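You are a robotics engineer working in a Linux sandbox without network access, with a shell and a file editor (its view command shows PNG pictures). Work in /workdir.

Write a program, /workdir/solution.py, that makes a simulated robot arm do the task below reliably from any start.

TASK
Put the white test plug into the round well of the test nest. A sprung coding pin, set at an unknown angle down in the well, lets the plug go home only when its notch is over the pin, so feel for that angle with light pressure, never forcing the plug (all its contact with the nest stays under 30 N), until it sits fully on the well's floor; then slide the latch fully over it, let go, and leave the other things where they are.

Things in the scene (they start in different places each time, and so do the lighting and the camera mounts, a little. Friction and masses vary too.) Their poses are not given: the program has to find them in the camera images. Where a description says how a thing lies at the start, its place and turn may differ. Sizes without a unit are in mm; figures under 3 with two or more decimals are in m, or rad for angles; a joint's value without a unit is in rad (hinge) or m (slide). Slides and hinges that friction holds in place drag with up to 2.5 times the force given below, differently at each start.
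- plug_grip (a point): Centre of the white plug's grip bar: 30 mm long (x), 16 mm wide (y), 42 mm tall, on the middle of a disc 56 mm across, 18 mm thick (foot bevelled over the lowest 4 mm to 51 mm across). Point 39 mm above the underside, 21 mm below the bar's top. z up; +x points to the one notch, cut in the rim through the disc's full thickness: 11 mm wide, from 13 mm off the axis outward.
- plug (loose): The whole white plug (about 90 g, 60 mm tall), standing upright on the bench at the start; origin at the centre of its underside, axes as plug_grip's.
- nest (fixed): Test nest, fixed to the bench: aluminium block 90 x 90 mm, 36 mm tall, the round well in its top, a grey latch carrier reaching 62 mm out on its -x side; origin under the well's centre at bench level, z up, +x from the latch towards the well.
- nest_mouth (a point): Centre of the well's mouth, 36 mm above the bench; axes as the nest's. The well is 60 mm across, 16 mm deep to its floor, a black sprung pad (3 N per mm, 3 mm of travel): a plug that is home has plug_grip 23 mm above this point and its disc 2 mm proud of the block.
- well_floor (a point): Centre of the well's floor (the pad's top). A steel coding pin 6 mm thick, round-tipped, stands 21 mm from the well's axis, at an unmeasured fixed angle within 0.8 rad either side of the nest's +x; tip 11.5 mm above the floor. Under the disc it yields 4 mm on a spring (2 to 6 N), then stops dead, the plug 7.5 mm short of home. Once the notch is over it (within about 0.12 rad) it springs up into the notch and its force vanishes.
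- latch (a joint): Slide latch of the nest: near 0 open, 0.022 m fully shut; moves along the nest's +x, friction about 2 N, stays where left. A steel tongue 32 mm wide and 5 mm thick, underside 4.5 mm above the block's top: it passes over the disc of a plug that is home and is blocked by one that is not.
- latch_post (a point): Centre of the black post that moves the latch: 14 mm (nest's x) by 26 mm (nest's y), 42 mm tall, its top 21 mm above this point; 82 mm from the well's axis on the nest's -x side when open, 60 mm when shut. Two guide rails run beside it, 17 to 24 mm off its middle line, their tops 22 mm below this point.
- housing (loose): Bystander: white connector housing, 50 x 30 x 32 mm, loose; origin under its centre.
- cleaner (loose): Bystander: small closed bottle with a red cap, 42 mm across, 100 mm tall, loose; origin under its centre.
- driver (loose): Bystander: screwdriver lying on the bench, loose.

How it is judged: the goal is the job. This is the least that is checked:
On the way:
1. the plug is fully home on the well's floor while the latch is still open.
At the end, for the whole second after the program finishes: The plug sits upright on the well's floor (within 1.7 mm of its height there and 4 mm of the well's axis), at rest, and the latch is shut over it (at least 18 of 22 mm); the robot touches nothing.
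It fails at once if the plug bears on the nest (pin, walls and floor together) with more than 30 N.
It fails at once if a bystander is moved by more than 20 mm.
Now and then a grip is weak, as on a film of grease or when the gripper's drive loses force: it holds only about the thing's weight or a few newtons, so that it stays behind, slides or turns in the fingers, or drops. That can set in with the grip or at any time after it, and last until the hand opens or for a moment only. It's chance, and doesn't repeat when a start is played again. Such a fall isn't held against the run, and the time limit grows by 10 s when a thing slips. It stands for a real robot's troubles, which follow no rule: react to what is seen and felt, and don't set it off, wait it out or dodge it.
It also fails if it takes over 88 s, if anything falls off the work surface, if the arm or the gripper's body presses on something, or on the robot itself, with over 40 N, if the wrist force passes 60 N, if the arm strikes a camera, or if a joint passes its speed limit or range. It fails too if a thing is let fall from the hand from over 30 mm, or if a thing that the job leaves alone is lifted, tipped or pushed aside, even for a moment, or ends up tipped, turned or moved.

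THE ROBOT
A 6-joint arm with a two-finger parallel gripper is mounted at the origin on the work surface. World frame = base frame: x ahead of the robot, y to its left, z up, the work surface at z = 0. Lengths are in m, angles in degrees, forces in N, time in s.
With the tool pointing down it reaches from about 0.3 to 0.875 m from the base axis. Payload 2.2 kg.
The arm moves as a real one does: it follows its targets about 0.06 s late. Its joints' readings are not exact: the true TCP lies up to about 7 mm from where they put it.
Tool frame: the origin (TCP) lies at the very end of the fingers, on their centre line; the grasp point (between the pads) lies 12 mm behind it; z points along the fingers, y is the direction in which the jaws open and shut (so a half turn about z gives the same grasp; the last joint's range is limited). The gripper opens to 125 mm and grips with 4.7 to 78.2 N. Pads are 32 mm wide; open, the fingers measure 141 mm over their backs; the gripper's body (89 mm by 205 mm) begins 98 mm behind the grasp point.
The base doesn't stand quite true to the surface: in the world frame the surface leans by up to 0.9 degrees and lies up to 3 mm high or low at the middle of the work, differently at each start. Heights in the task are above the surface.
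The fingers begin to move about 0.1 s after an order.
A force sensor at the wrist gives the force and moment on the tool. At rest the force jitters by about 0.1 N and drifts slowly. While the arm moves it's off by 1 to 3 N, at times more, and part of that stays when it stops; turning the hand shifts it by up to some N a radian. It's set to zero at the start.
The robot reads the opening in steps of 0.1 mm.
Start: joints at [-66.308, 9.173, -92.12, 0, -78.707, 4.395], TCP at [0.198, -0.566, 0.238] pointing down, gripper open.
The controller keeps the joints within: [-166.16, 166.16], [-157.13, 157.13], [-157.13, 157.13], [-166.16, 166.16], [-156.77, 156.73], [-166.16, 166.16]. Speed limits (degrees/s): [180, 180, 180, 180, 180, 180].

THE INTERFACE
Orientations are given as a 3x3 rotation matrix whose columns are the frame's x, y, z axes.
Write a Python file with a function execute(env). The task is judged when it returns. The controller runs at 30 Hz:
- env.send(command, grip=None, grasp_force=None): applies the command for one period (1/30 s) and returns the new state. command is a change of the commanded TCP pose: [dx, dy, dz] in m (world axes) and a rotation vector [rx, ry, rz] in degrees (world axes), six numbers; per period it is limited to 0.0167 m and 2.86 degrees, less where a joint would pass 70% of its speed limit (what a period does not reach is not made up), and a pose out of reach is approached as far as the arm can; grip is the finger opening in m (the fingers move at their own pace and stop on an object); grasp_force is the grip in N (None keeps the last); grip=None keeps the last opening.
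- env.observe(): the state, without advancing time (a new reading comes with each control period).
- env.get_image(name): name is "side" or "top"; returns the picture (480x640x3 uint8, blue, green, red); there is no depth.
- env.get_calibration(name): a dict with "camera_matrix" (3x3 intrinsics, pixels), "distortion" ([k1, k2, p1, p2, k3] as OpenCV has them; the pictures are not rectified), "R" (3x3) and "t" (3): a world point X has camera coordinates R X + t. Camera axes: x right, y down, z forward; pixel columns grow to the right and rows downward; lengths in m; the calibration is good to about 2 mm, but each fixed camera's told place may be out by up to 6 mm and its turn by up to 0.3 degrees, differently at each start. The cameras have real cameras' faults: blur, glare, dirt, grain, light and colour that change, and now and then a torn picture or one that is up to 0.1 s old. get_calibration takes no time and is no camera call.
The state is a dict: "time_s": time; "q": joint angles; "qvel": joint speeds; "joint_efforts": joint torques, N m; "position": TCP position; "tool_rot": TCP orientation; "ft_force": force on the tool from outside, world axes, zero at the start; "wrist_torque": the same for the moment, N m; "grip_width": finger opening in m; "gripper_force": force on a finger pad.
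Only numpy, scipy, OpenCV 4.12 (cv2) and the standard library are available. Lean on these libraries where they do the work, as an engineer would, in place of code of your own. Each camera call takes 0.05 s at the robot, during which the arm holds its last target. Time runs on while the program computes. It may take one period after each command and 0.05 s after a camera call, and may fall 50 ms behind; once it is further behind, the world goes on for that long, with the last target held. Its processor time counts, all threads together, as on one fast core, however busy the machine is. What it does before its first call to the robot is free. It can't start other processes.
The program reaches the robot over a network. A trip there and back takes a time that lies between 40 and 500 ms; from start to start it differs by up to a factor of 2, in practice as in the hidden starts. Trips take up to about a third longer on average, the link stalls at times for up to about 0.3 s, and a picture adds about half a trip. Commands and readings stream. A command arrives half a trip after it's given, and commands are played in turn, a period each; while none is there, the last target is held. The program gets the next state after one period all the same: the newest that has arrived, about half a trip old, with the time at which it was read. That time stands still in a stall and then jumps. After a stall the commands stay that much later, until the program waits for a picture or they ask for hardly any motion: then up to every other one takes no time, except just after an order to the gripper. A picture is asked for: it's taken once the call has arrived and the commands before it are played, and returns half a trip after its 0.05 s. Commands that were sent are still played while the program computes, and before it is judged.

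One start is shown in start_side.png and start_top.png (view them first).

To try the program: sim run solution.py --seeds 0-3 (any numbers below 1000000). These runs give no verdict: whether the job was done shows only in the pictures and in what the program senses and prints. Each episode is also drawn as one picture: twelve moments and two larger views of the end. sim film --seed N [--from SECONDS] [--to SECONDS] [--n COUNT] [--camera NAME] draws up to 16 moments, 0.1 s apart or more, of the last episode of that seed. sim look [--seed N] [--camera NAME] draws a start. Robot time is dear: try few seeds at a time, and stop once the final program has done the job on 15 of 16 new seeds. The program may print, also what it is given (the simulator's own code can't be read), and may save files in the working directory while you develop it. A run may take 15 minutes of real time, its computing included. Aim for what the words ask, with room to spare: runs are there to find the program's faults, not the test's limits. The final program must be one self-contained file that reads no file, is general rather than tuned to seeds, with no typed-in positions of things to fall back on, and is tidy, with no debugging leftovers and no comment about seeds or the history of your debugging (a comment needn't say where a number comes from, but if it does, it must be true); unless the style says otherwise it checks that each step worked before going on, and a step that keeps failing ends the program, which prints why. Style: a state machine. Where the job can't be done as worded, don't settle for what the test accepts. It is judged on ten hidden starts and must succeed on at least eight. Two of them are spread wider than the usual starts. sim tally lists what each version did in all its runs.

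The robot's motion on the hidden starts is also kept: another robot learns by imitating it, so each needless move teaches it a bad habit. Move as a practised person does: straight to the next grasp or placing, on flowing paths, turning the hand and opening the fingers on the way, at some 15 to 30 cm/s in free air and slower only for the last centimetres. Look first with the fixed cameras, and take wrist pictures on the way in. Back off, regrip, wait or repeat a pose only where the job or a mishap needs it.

View /workdir/start_side.png

View /workdir/start_top.png

```bash
cd /workdir; ls -la; sim --help; sim run --help; sim look --help; sim film --help; nproc; python -V
```

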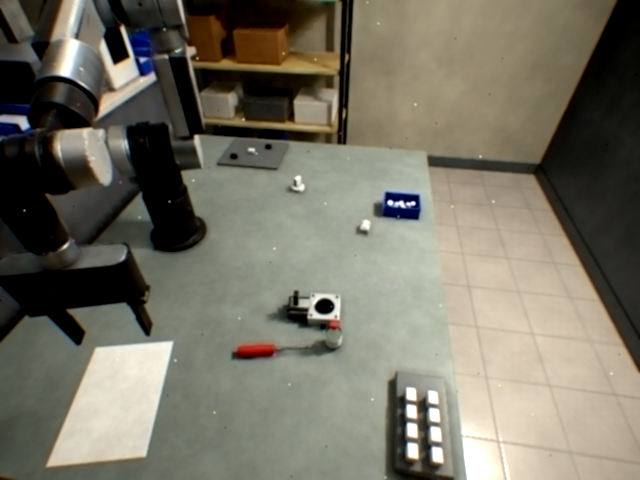

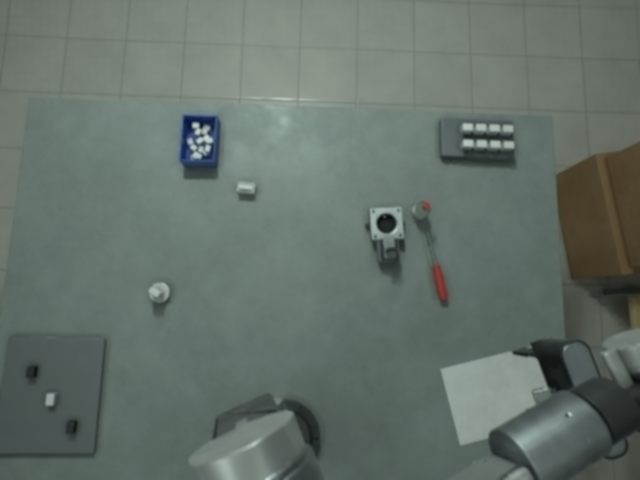

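```text
total 572
drwxr-xr-x  3 agent agent   4096 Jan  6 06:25 .
drwxr-xr-x 23 root  root    4096 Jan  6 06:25 ..
drwxr-xr-x  2 agent agent   4096 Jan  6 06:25 pics
-rw-r--r--  1 agent agent 315857 Jan  1  1970 start_side.png
-rw-r--r--  1 agent agent 253862 Jan  1  1970 start_top.png
usage: sim [-h] {run,look,film,tally} ...

positional arguments:
  {run,look,film,tally}

options:
  -h, --help            show this help message and exit
usage: sim run [-h] [--seeds SEEDS] [--film] program

positional arguments:
  program

options:
  -h, --help     show this help message and exit
  --seeds SEEDS
  --film
usage: sim look [-h] [--seed SEED] [--camera CAMERA]

options:
  -h, --help       show this help message and exit
  --seed SEED
  --camera CAMERA
usage: sim film [-h] [--seed SEED] [--from START] [--to STOP] [--n N]
                [--camera CAMERA]

options:
  -h, --help       show this help message and exit
  --seed SEED
  --from START
  --to STOP
  --n N
  --camera CAMERA
4
Python 3.13.15
```

```bash
cd /workdir; mkdir -p data; cat > probe.py <<'E'
import numpy as np, cv2, pickle, time
def execute(env):
    s=env.observe(); print(s)
    d={'s':s}
    for n in ('top','side'):
        d[n+'_cal']=env.get_calibration(n); print(d[n+'_cal'])
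        d[n]=[]
    for i in range(4):
        for n in ('top','side'):
            d[n].append(env.get_image(n)); print(env.observe()['time_s'])
    pickle.dump(d,open('data/p%d.pkl'%(time.time()*1000),'wb'))
E
sim run probe.py --seeds 0-1; ls data pics; sim look --seed 2; sim look --seed 3 --camera top; ls pics; sim tally
```

```text
seed 0: ran (3.8 s, 0.05 s of it while the program computed)
  peaks (forces smoothed over 0.04 s; joint_speed as a share of its limit): {'wrist_N': 0.12, 'joint_speed': 0.0}
  printed:
    {'time_s': 0.0, 'q': array([-66.30310479,   9.17466952, -92.71377535,   0.14287249,
           -78.71611155,   4.39439343]), 'qvel': array([ 0.05675499, -0.00401595, -0.15633639, -0.00791126, -0.03340525,
           -0.02586702]), 'joint_efforts': array([-1.84336899e-01, -4.35101998e+01,  3.03507331e+01, -1.86710279e+00,
           -7.71433741e-02,  1.42551313e-03]), 'position': array([ 0.19710987, -0.56103303,  0.23281821]), 'tool_rot': array([[ 0.33007218, -0.94395358, -0.00200109],
           [-0.94389496, -0.33007424,  0.01064389],
           [-0.01070784, -0.00162443, -0.99994135]]), 'ft_force': array([0., 0., 0.]), 'wrist_torque': array([-7.94501187e-05, -1.11788855e-03,  6.76222411e-04]), 'gripper_force': 0.0, 'grip_width': 0.12500799999999998}
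    {'camera_matrix': array([[439.52,   0.  , 319.5 ],
           [  0.  , 439.52, 239.5 ],
           [  0.  ,   0.  ,   1.  ]]), 'distortion': array([-0.05,  0.06,  0.  ,  0.  ,  0.  ]), 'R': array([[-0.00731083, -0.9999507 , -0.00671982],
           [-0.98654683,  0.00831002, -0.16326754],
           [ 0.16331534,  0.0054358 , -0.98655895]]), 't': array([-0.07450481,  0.55968472,  1.18708857])}
    {'camera_matrix': array([[349.69333333,   0.        , 320.84666667],
           [  0.        , 349.48      , 244.40666667],
           [  0.        ,   0.        ,   1.        ]]), 'distortion': array([0., 0., 0., 0., 0.]), 'R': array([[ 0.98832128,  0.15219964,  0.00750411],
           [ 0.107793  , -0.66345758, -0.74040848],
           [-0.10771124,  0.73257035, -0.6721153 ]]), 't': array([-0.53793936, -0.0579411 ,  1.30037485])}
    0.225
    0.5333
    0.8333
    1.1417
    1.45
    1.75
    2.05
    2.3667
seed 1: ran (4.13 s)
  peaks (forces smoothed over 0.04 s; joint_speed as a share of its limit): {'wrist_N': 0.84, 'joint_speed': 0.0}
  printed:
    {'time_s': 0.0, 'q': array([-66.31095252,   9.52352432, -92.69215194,   0.13025668,
           -78.71235828,   4.39443983]), 'qvel': array([-0.07854457,  0.39960239, -0.66514514,  0.10065909, -0.04362692,
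            0.09391176]), 'joint_efforts': array([ 4.36829056e-01, -3.93523284e+01,  3.00616816e+01, -1.74794873e+00,
           -8.08622111e-02,  5.78134304e-03]), 'position': array([ 0.1967783 , -0.560691  ,  0.22942097]), 'tool_rot': array([[ 3.29952058e-01, -9.43987128e-01, -4.46553869e-03],
           [-9.43856614e-01, -3.29980836e-01,  1.57270530e-02],
           [-1.63196778e-02, -9.74345267e-04, -9.99866350e-01]]), 'ft_force': array([0., 0., 0.]), 'wrist_torque': array([0.01295696, 0.00863748, 0.00488233]), 'gripper_force': 0.0, 'grip_width': 0.12500799999999998}
    {'camera_matrix': array([[439.52,   0.  , 319.5 ],
           [  0.  , 439.52, 239.5 ],
           [  0.  ,   0.  ,   1.  ]]), 'distortion': array([-0.05,  0.06,  0.  ,  0.  ,  0.  ]), 'R': array([[-1.99460095e-02, -9.99795485e-01, -3.33849546e-03],
           [-9.87026685e-01,  2.02231271e-02, -1.59277582e-01],
           [ 1.59312523e-01,  1.18231932e-04, -9.87228194e-01]]), 't': array([-0.05204863,  0.55682144,  1.20973959])}
    {'camera_matrix': array([[349.69333333,   0.        , 320.84666667],
           [  0.        , 349.48      , 244.40666667],
           [  0.        ,   0.        ,   1.        ]]), 'distortion': array([0., 0., 0., 0., 0.]), 'R': array([[ 0.99119876,  0.12804487, -0.03360856],
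           [ 0.0637397 , -0.68411959, -0.72657941],
           [-0.11602705,  0.71804241, -0.68626003]]), 't': array([-0.53961054, -0.03115376,  1.30205681])}
    0.25
    0.6083
    0.9583
    1.3083
    1.6667
    2.025
    2.3667
    2.7333
2 run
data:
p1799216785081.pkl
p1799216785549.pkl

pics:
picture: /workdir/pics/look_1.png
picture: /workdir/pics/look_2.png
look_1.png
look_2.png
version 1, probe.py: 2 runs, on seeds 0-1; peak wrist force 1 N, highest fall 0 mm, largest shift of a thing to be left alone 0 mm
The program as it stands hasn't run.
```

View /workdir/pics/look_1.png

View /workdir/pics/look_2.png

```bash
cd /workdir; cat > v.py <<'E'
import pickle,glob,cv2,numpy as np
d=pickle.load(open(sorted(glob.glob('data/p*'))[0],'rb'))
rows=[]
for n,cs in (('top',[(160,293),(387,232)]),('side',[(298,184),(315,308)])):
    a=np.mean(d[n],0).astype(np.uint8)
    r=[]
    for im in (d[n][0],a):
      for c,h in zip(cs,(20,40)):
        r.append(cv2.resize(im[c[1]-h:c[1]+h,c[0]-h:c[0]+h],(400,400),interpolation=cv2.INTER_CUBIC))
    rows.append(np.hstack(r))
cv2.imwrite('v.png',np.vstack(rows))
E
python v.py
```

View /workdir/v.png

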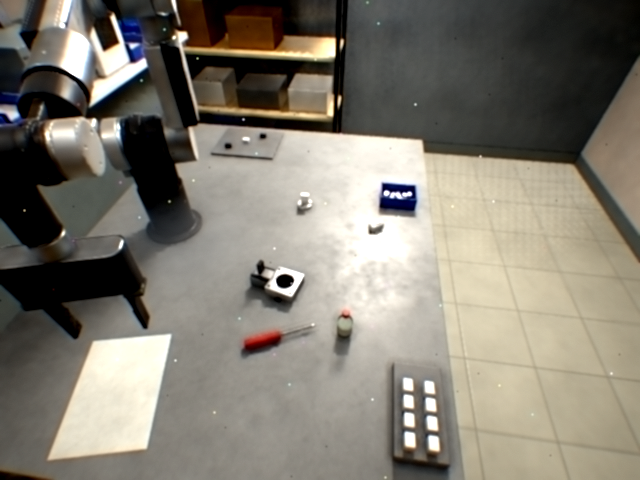

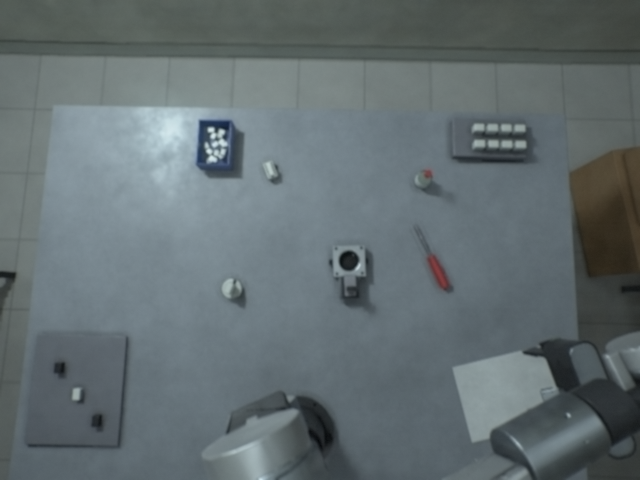

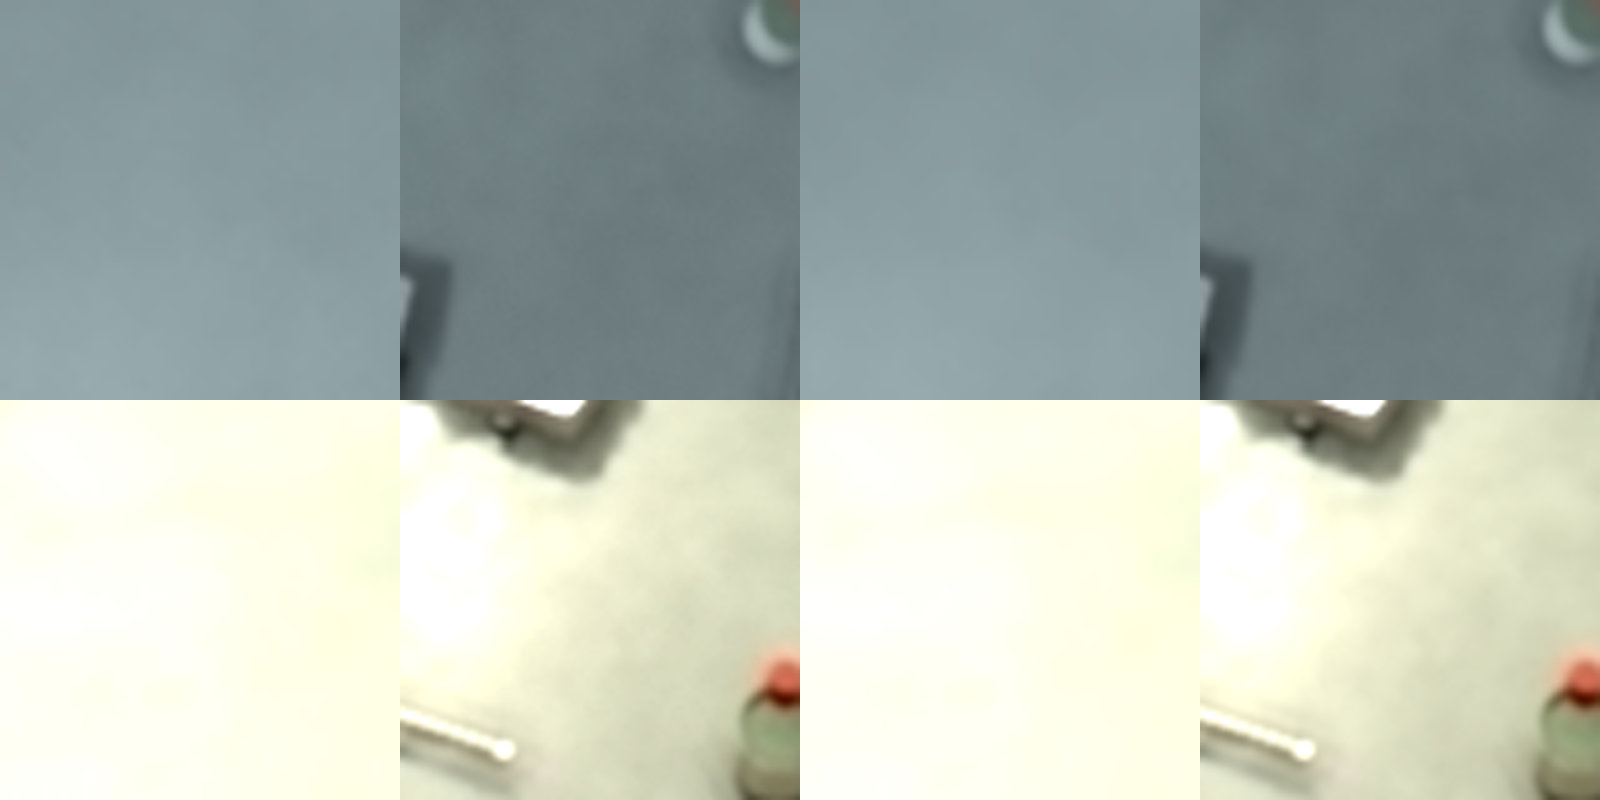

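```bash
cd /workdir; cat > v.py <<'E'
import pickle,glob,cv2,numpy as np
rows=[]
for f in sorted(glob.glob('data/p*')):
    d=pickle.load(open(f,'rb'))
    rows.append(np.hstack([d['top'][0],d['side'][0]]))
cv2.imwrite('v.png',np.vstack(rows))
E
python v.py
```

View /workdir/v.png

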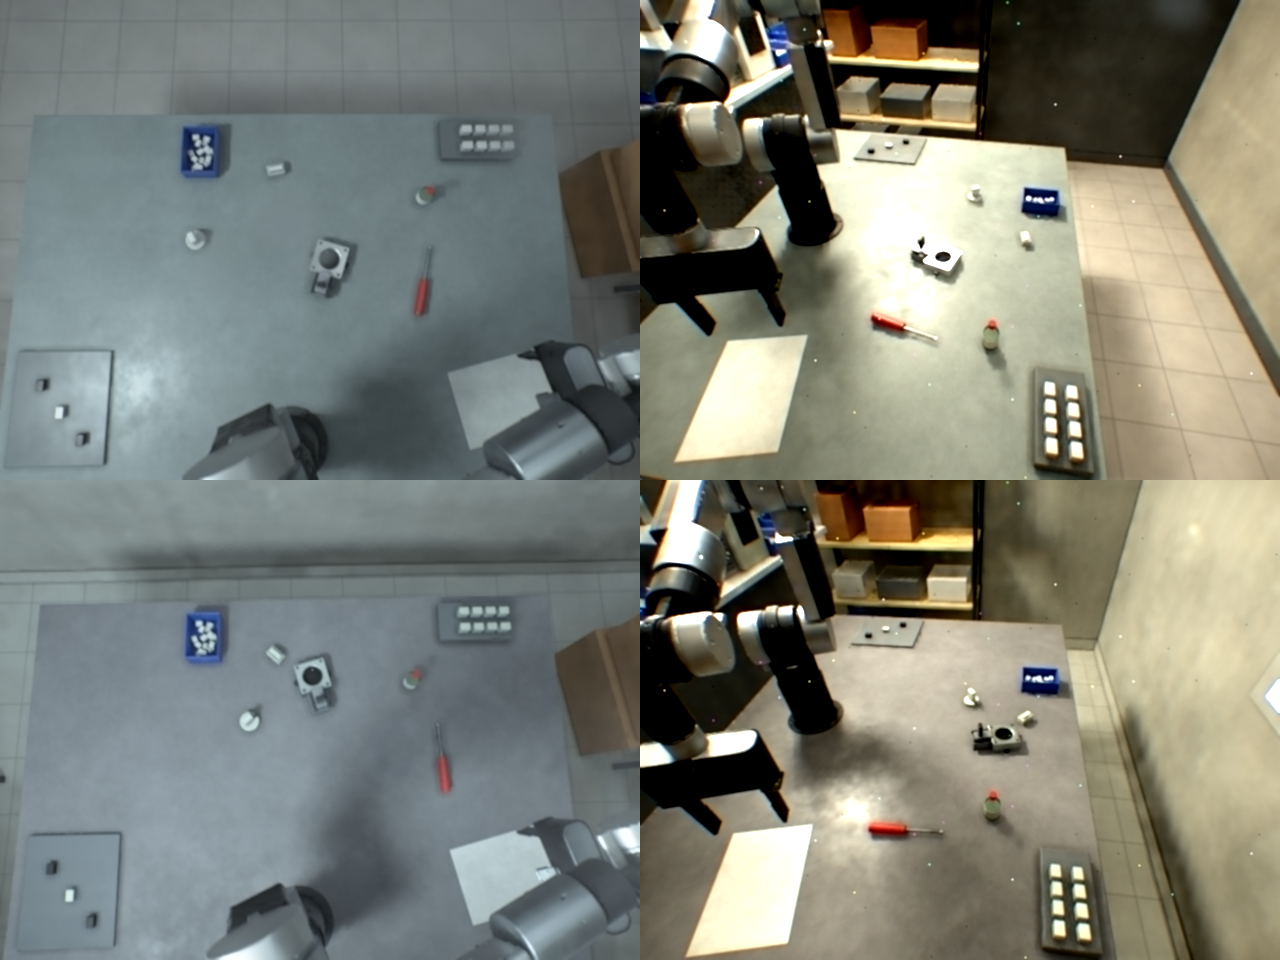

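```bash
cd /workdir; cat > v.py <<'E'
import pickle,glob,cv2,numpy as np
fs=sorted(glob.glob('data/p*'))
rows=[]
for f,cs in zip(fs,([(196,239),(328,265),(335,194),(298,258)],[(250,240),(314,203),(332,217),(357,257)])):
    d=pickle.load(open(f,'rb'))
    for avg in (0,1):
      r=[]
      for n,c,h in zip(('top','top','side','side'),cs,(20,40,20,40)):
        im=np.mean(d[n],0).astype(np.uint8) if avg else d[n][0]
        r.append(cv2.resize(im[c[1]-h:c[1]+h,c[0]-h:c[0]+h],(360,360),interpolation=cv2.INTER_CUBIC))
      rows.append(np.hstack(r))
cv2.imwrite('v.png',np.vstack(rows))
E
python v.py
```

View /workdir/v.png

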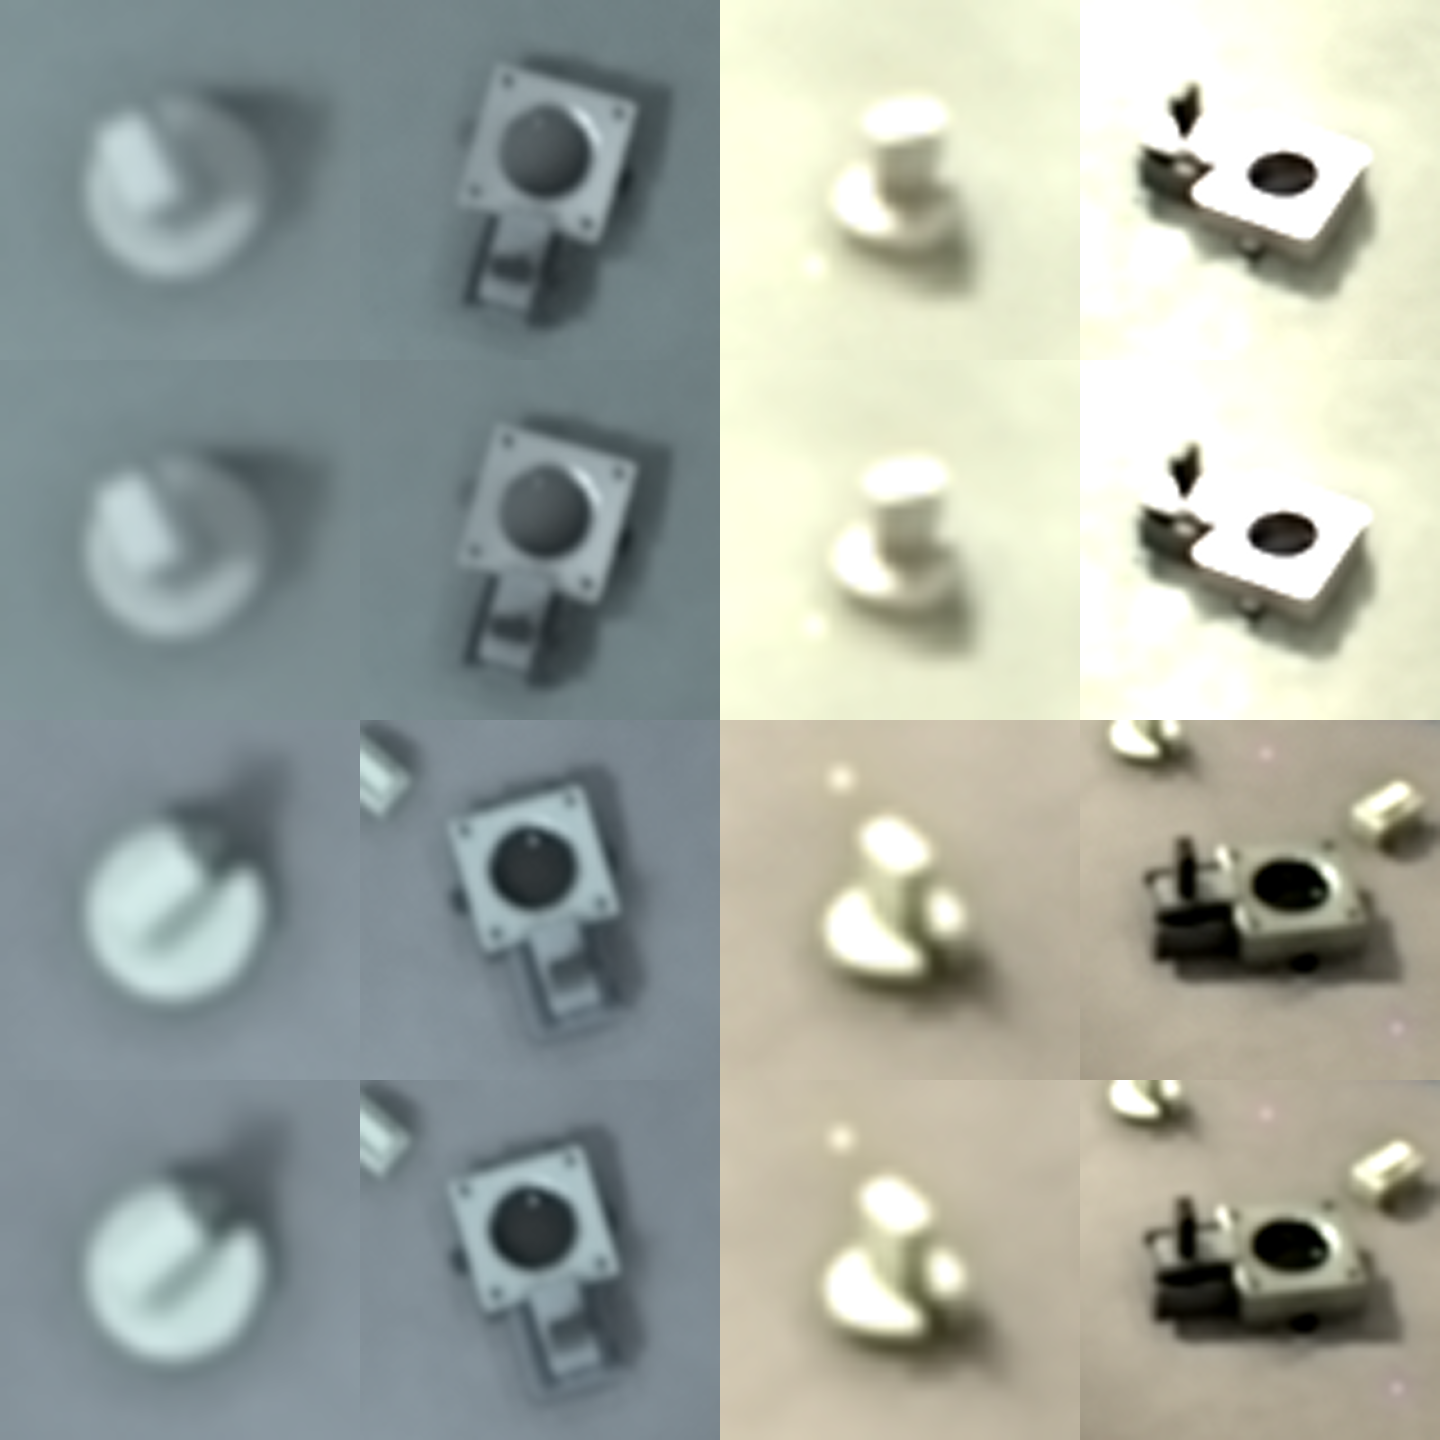

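```bash
cd /workdir; mkdir -p looks; time (for s in $(seq 2 41); do p=$(sim look --seed $s --camera top | awk '{print $2}'); mv $p looks/top_$s.png; done); pip list 2>/dev/null; python - <<'E'
import cv2,numpy as np
ims=[cv2.imread(f'looks/top_{s}.png')[110:370,100:500] for s in range(2,42)]
for k in range(2):
    cv2.imwrite(f'v{k}.png',np.vstack([np.hstack(ims[k*20+i*4:k*20+i*4+4]) for i in range(5)]))
E
```

View /workdir/v0.png

View /workdir/v1.png

```text

real	1m26.404s
user	0m1.308s
sys	0m0.347s
```

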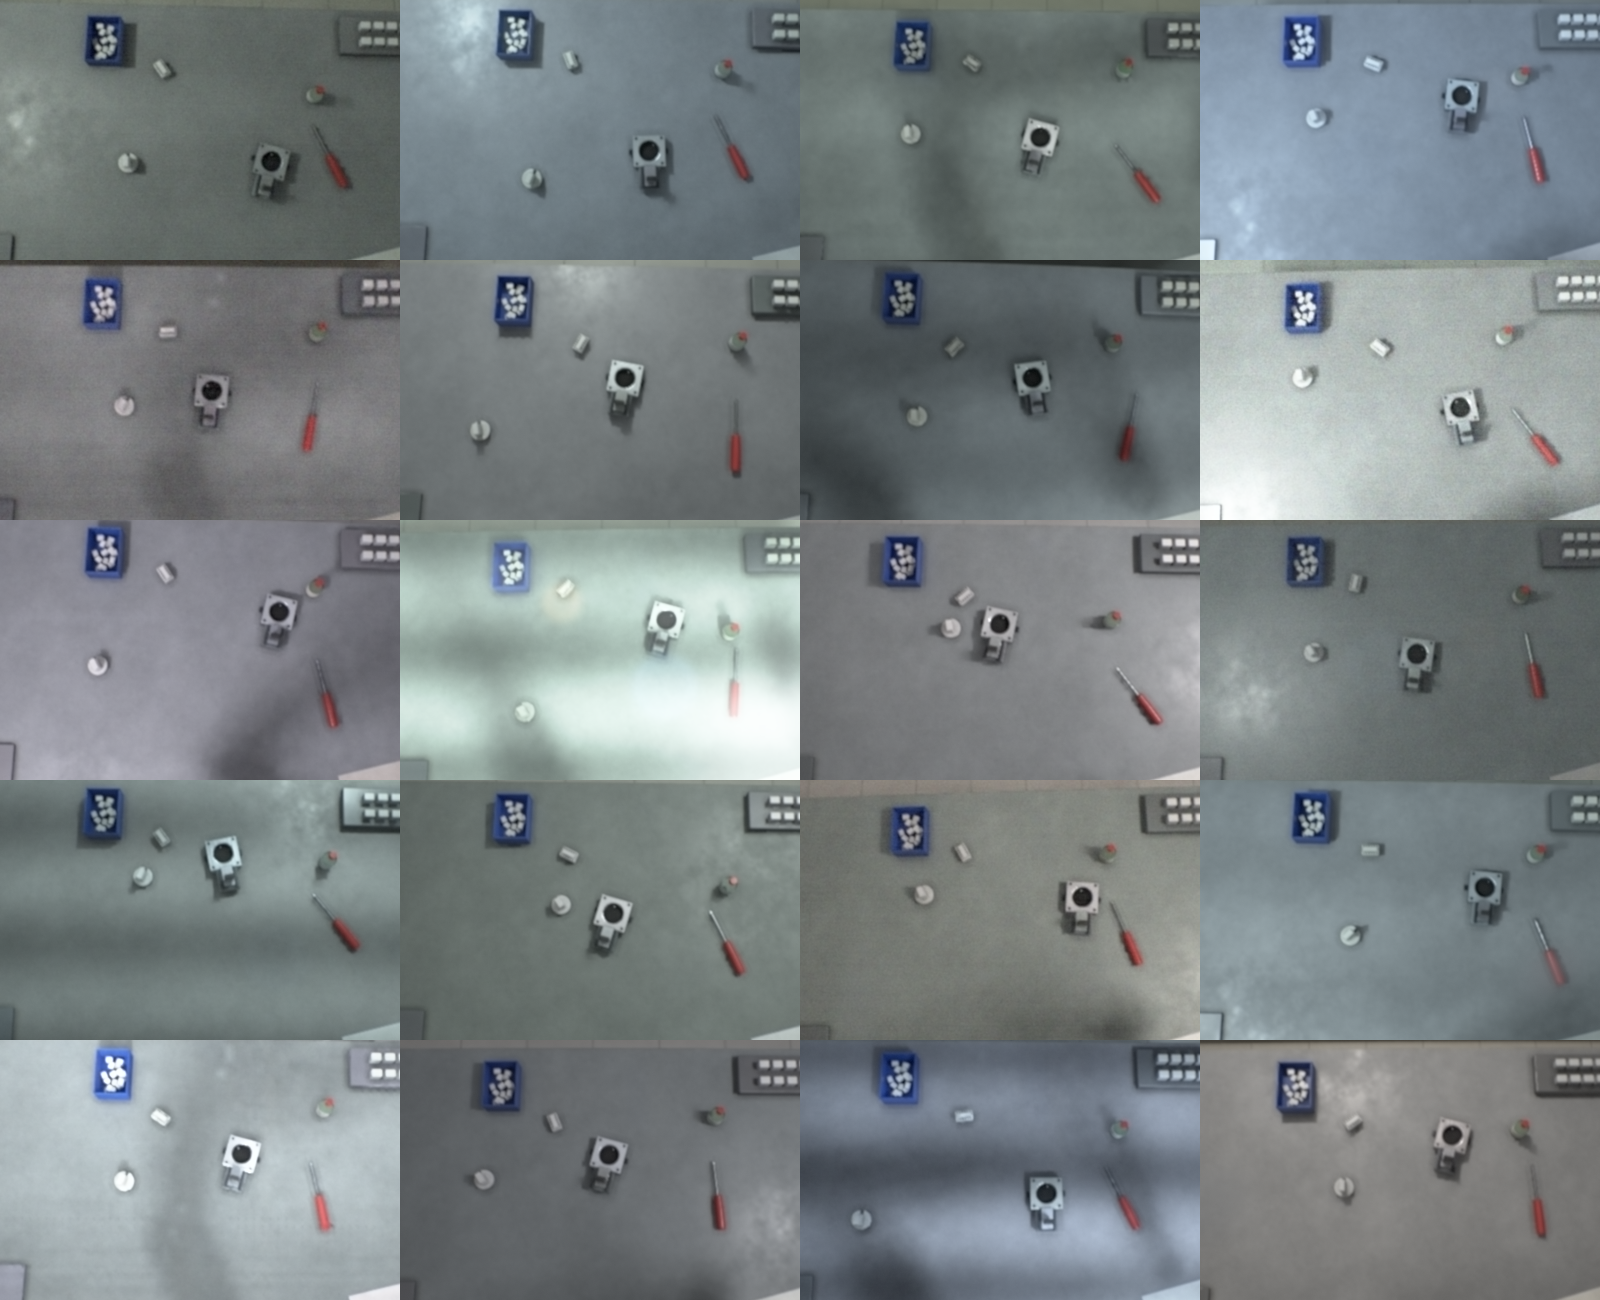

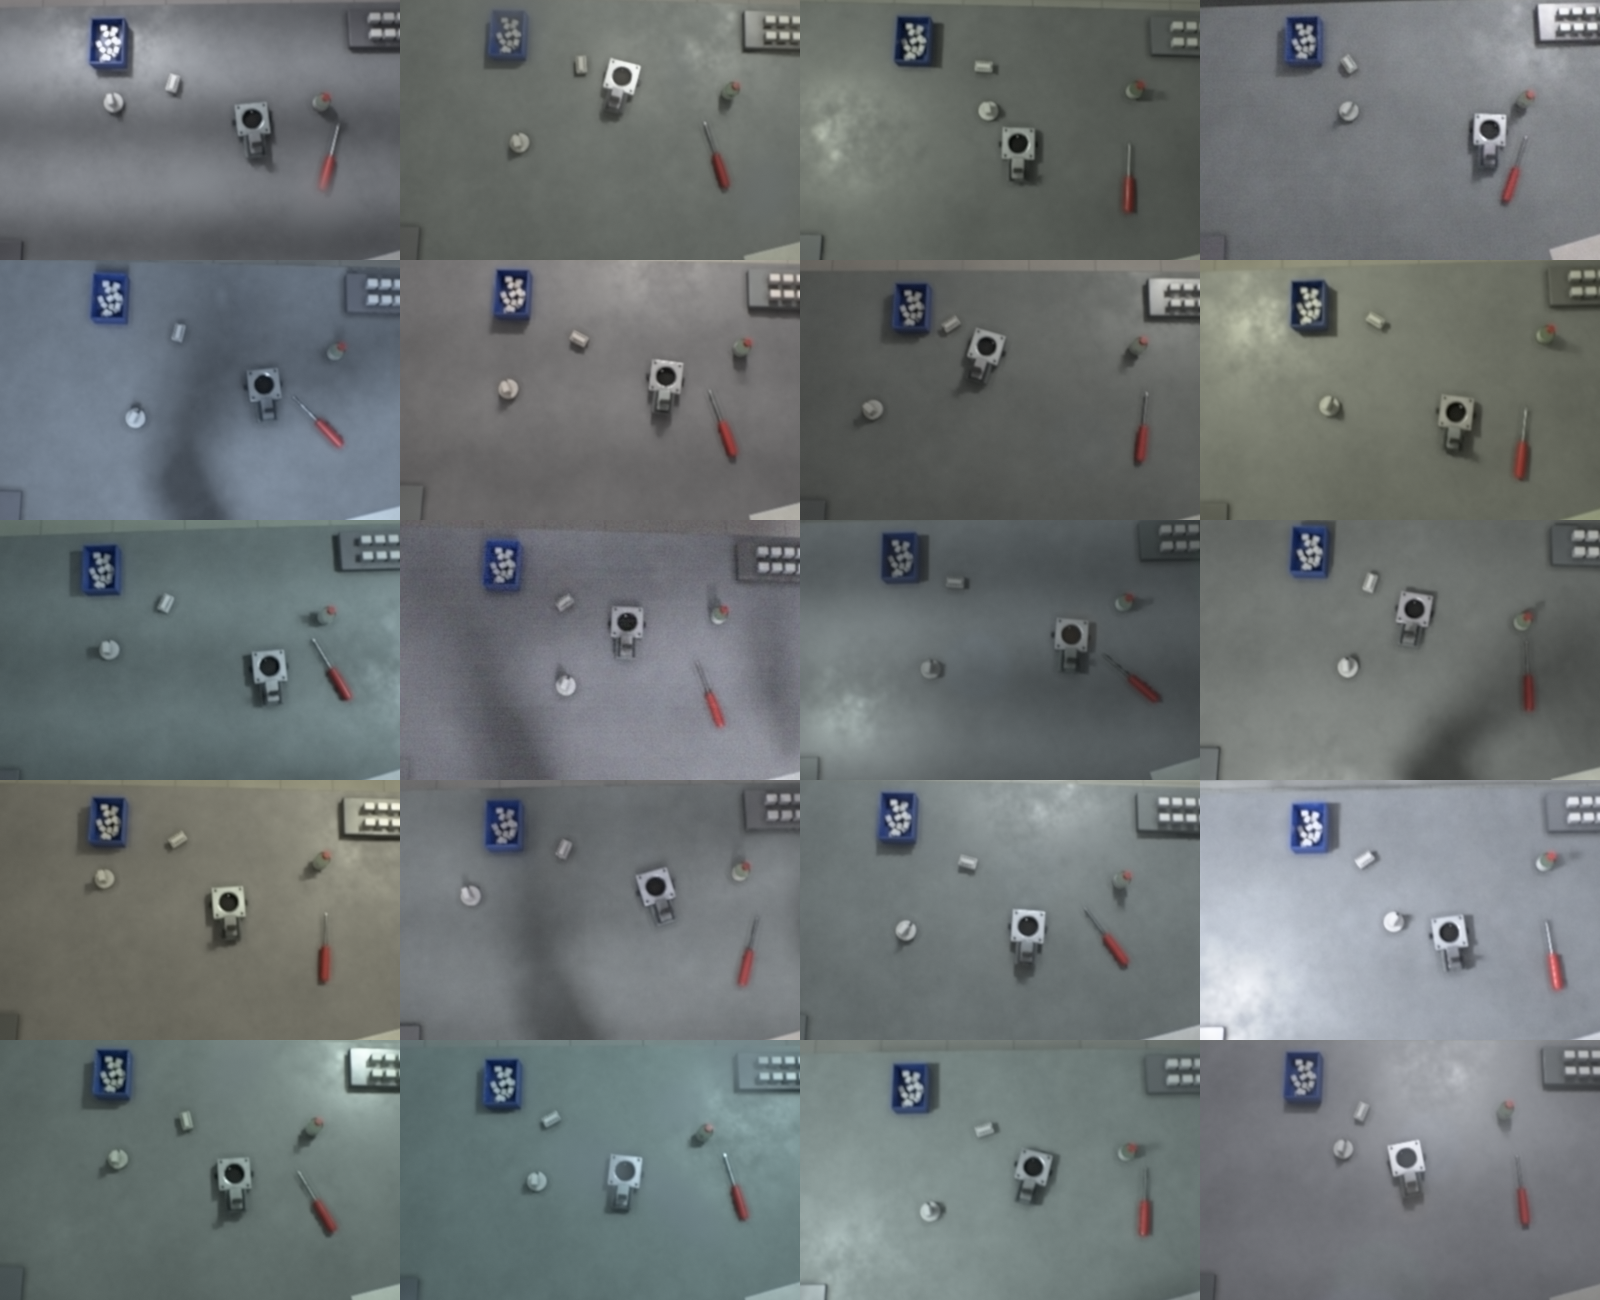

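```bash
cd /workdir; cat > probe.py <<'E'
import numpy as np, cv2, pickle, time
def execute(env):
    s=env.observe()
    d={'s':s}
    for n in ('top','side'):
        d[n+'_cal']=env.get_calibration(n)
        d[n]=[env.get_image(n)]
    print(s['q'].round(2), s['position'].round(4), env.observe()['time_s'])
    pickle.dump(d,open('data/p%d.pkl'%(time.time()*1000),'wb'))
E
sim run probe.py --seeds 8-12 | grep -v peaks;  for s in 20 23 25 32 37 39; do sim run probe.py --seeds $s | grep -v peaks; done
cat > v.py <<'E'
import pickle,glob,cv2,numpy as np
ims=[]
for f in sorted(glob.glob('data/p*'))[1:]:
    d=pickle.load(open(f,'rb'))
    ims.append(cv2.resize(d['side'][0][150:370,200:440],None,fx=1.7,fy=1.7,interpolation=cv2.INTER_CUBIC))
cv2.imwrite('v.png',np.vstack([np.hstack(ims[i*4:i*4+4]) for i in range(3)]))
E
python v.py
```

View /workdir/v.png

```text
seed 8: ran (1.94 s)
  printed:
    [-66.31   9.17 -92.71   0.14 -78.71   4.39] [ 0.197  -0.5611  0.2328] 0.55
seed 9: ran (1.9 s)
  printed:
    [-66.31   9.54 -92.12   0.13 -78.73   4.39] [ 0.1987 -0.5651  0.2345] 0.5167
seed 10: ran (1.99 s)
  printed:
    [-66.31   9.17 -92.71   0.14 -78.71   4.39] [ 0.197  -0.5611  0.2328] 0.6
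seed 11: ran (1.77 s)
  printed:
    [-66.3    9.53 -92.69   0.14 -78.71   4.39] [ 0.1969 -0.5607  0.2294] 0.4083
seed 12: ran (1.77 s)
  printed:
    [-66.3    9.53 -92.69   0.14 -78.71   4.39] [ 0.1969 -0.5607  0.2294] 0.4167
5 run
seed 20: ran (1.93 s)
  printed:
    [-66.3    9.54 -92.12   0.14 -78.73   4.39] [ 0.1989 -0.5651  0.2344] 0.55
1 run
seed 23: ran (1.92 s)
  printed:
    [-66.3    9.53 -92.69   0.14 -78.71   4.39] [ 0.1969 -0.5607  0.2294] 0.5417
1 run
seed 25: ran (1.87 s)
  printed:
    [-66.31   9.52 -92.69   0.13 -78.69   4.39] [ 0.1968 -0.5608  0.2294] 0.4917
1 run
seed 32: ran (1.82 s)
  printed:
    [-66.3    9.53 -92.69   0.14 -78.71   4.39] [ 0.1969 -0.5606  0.2294] 0.4583
1 run
seed 37: ran (1.79 s)
  printed:
    [-66.31   9.17 -92.71   0.13 -78.69   4.39] [ 0.197  -0.5613  0.2329] 0.425
1 run
seed 39: ran (1.98 s)
  printed:
    [-66.3    9.17 -92.71   0.15 -78.7    4.39] [ 0.1973 -0.5611  0.2328] 0.5833
1 run
```

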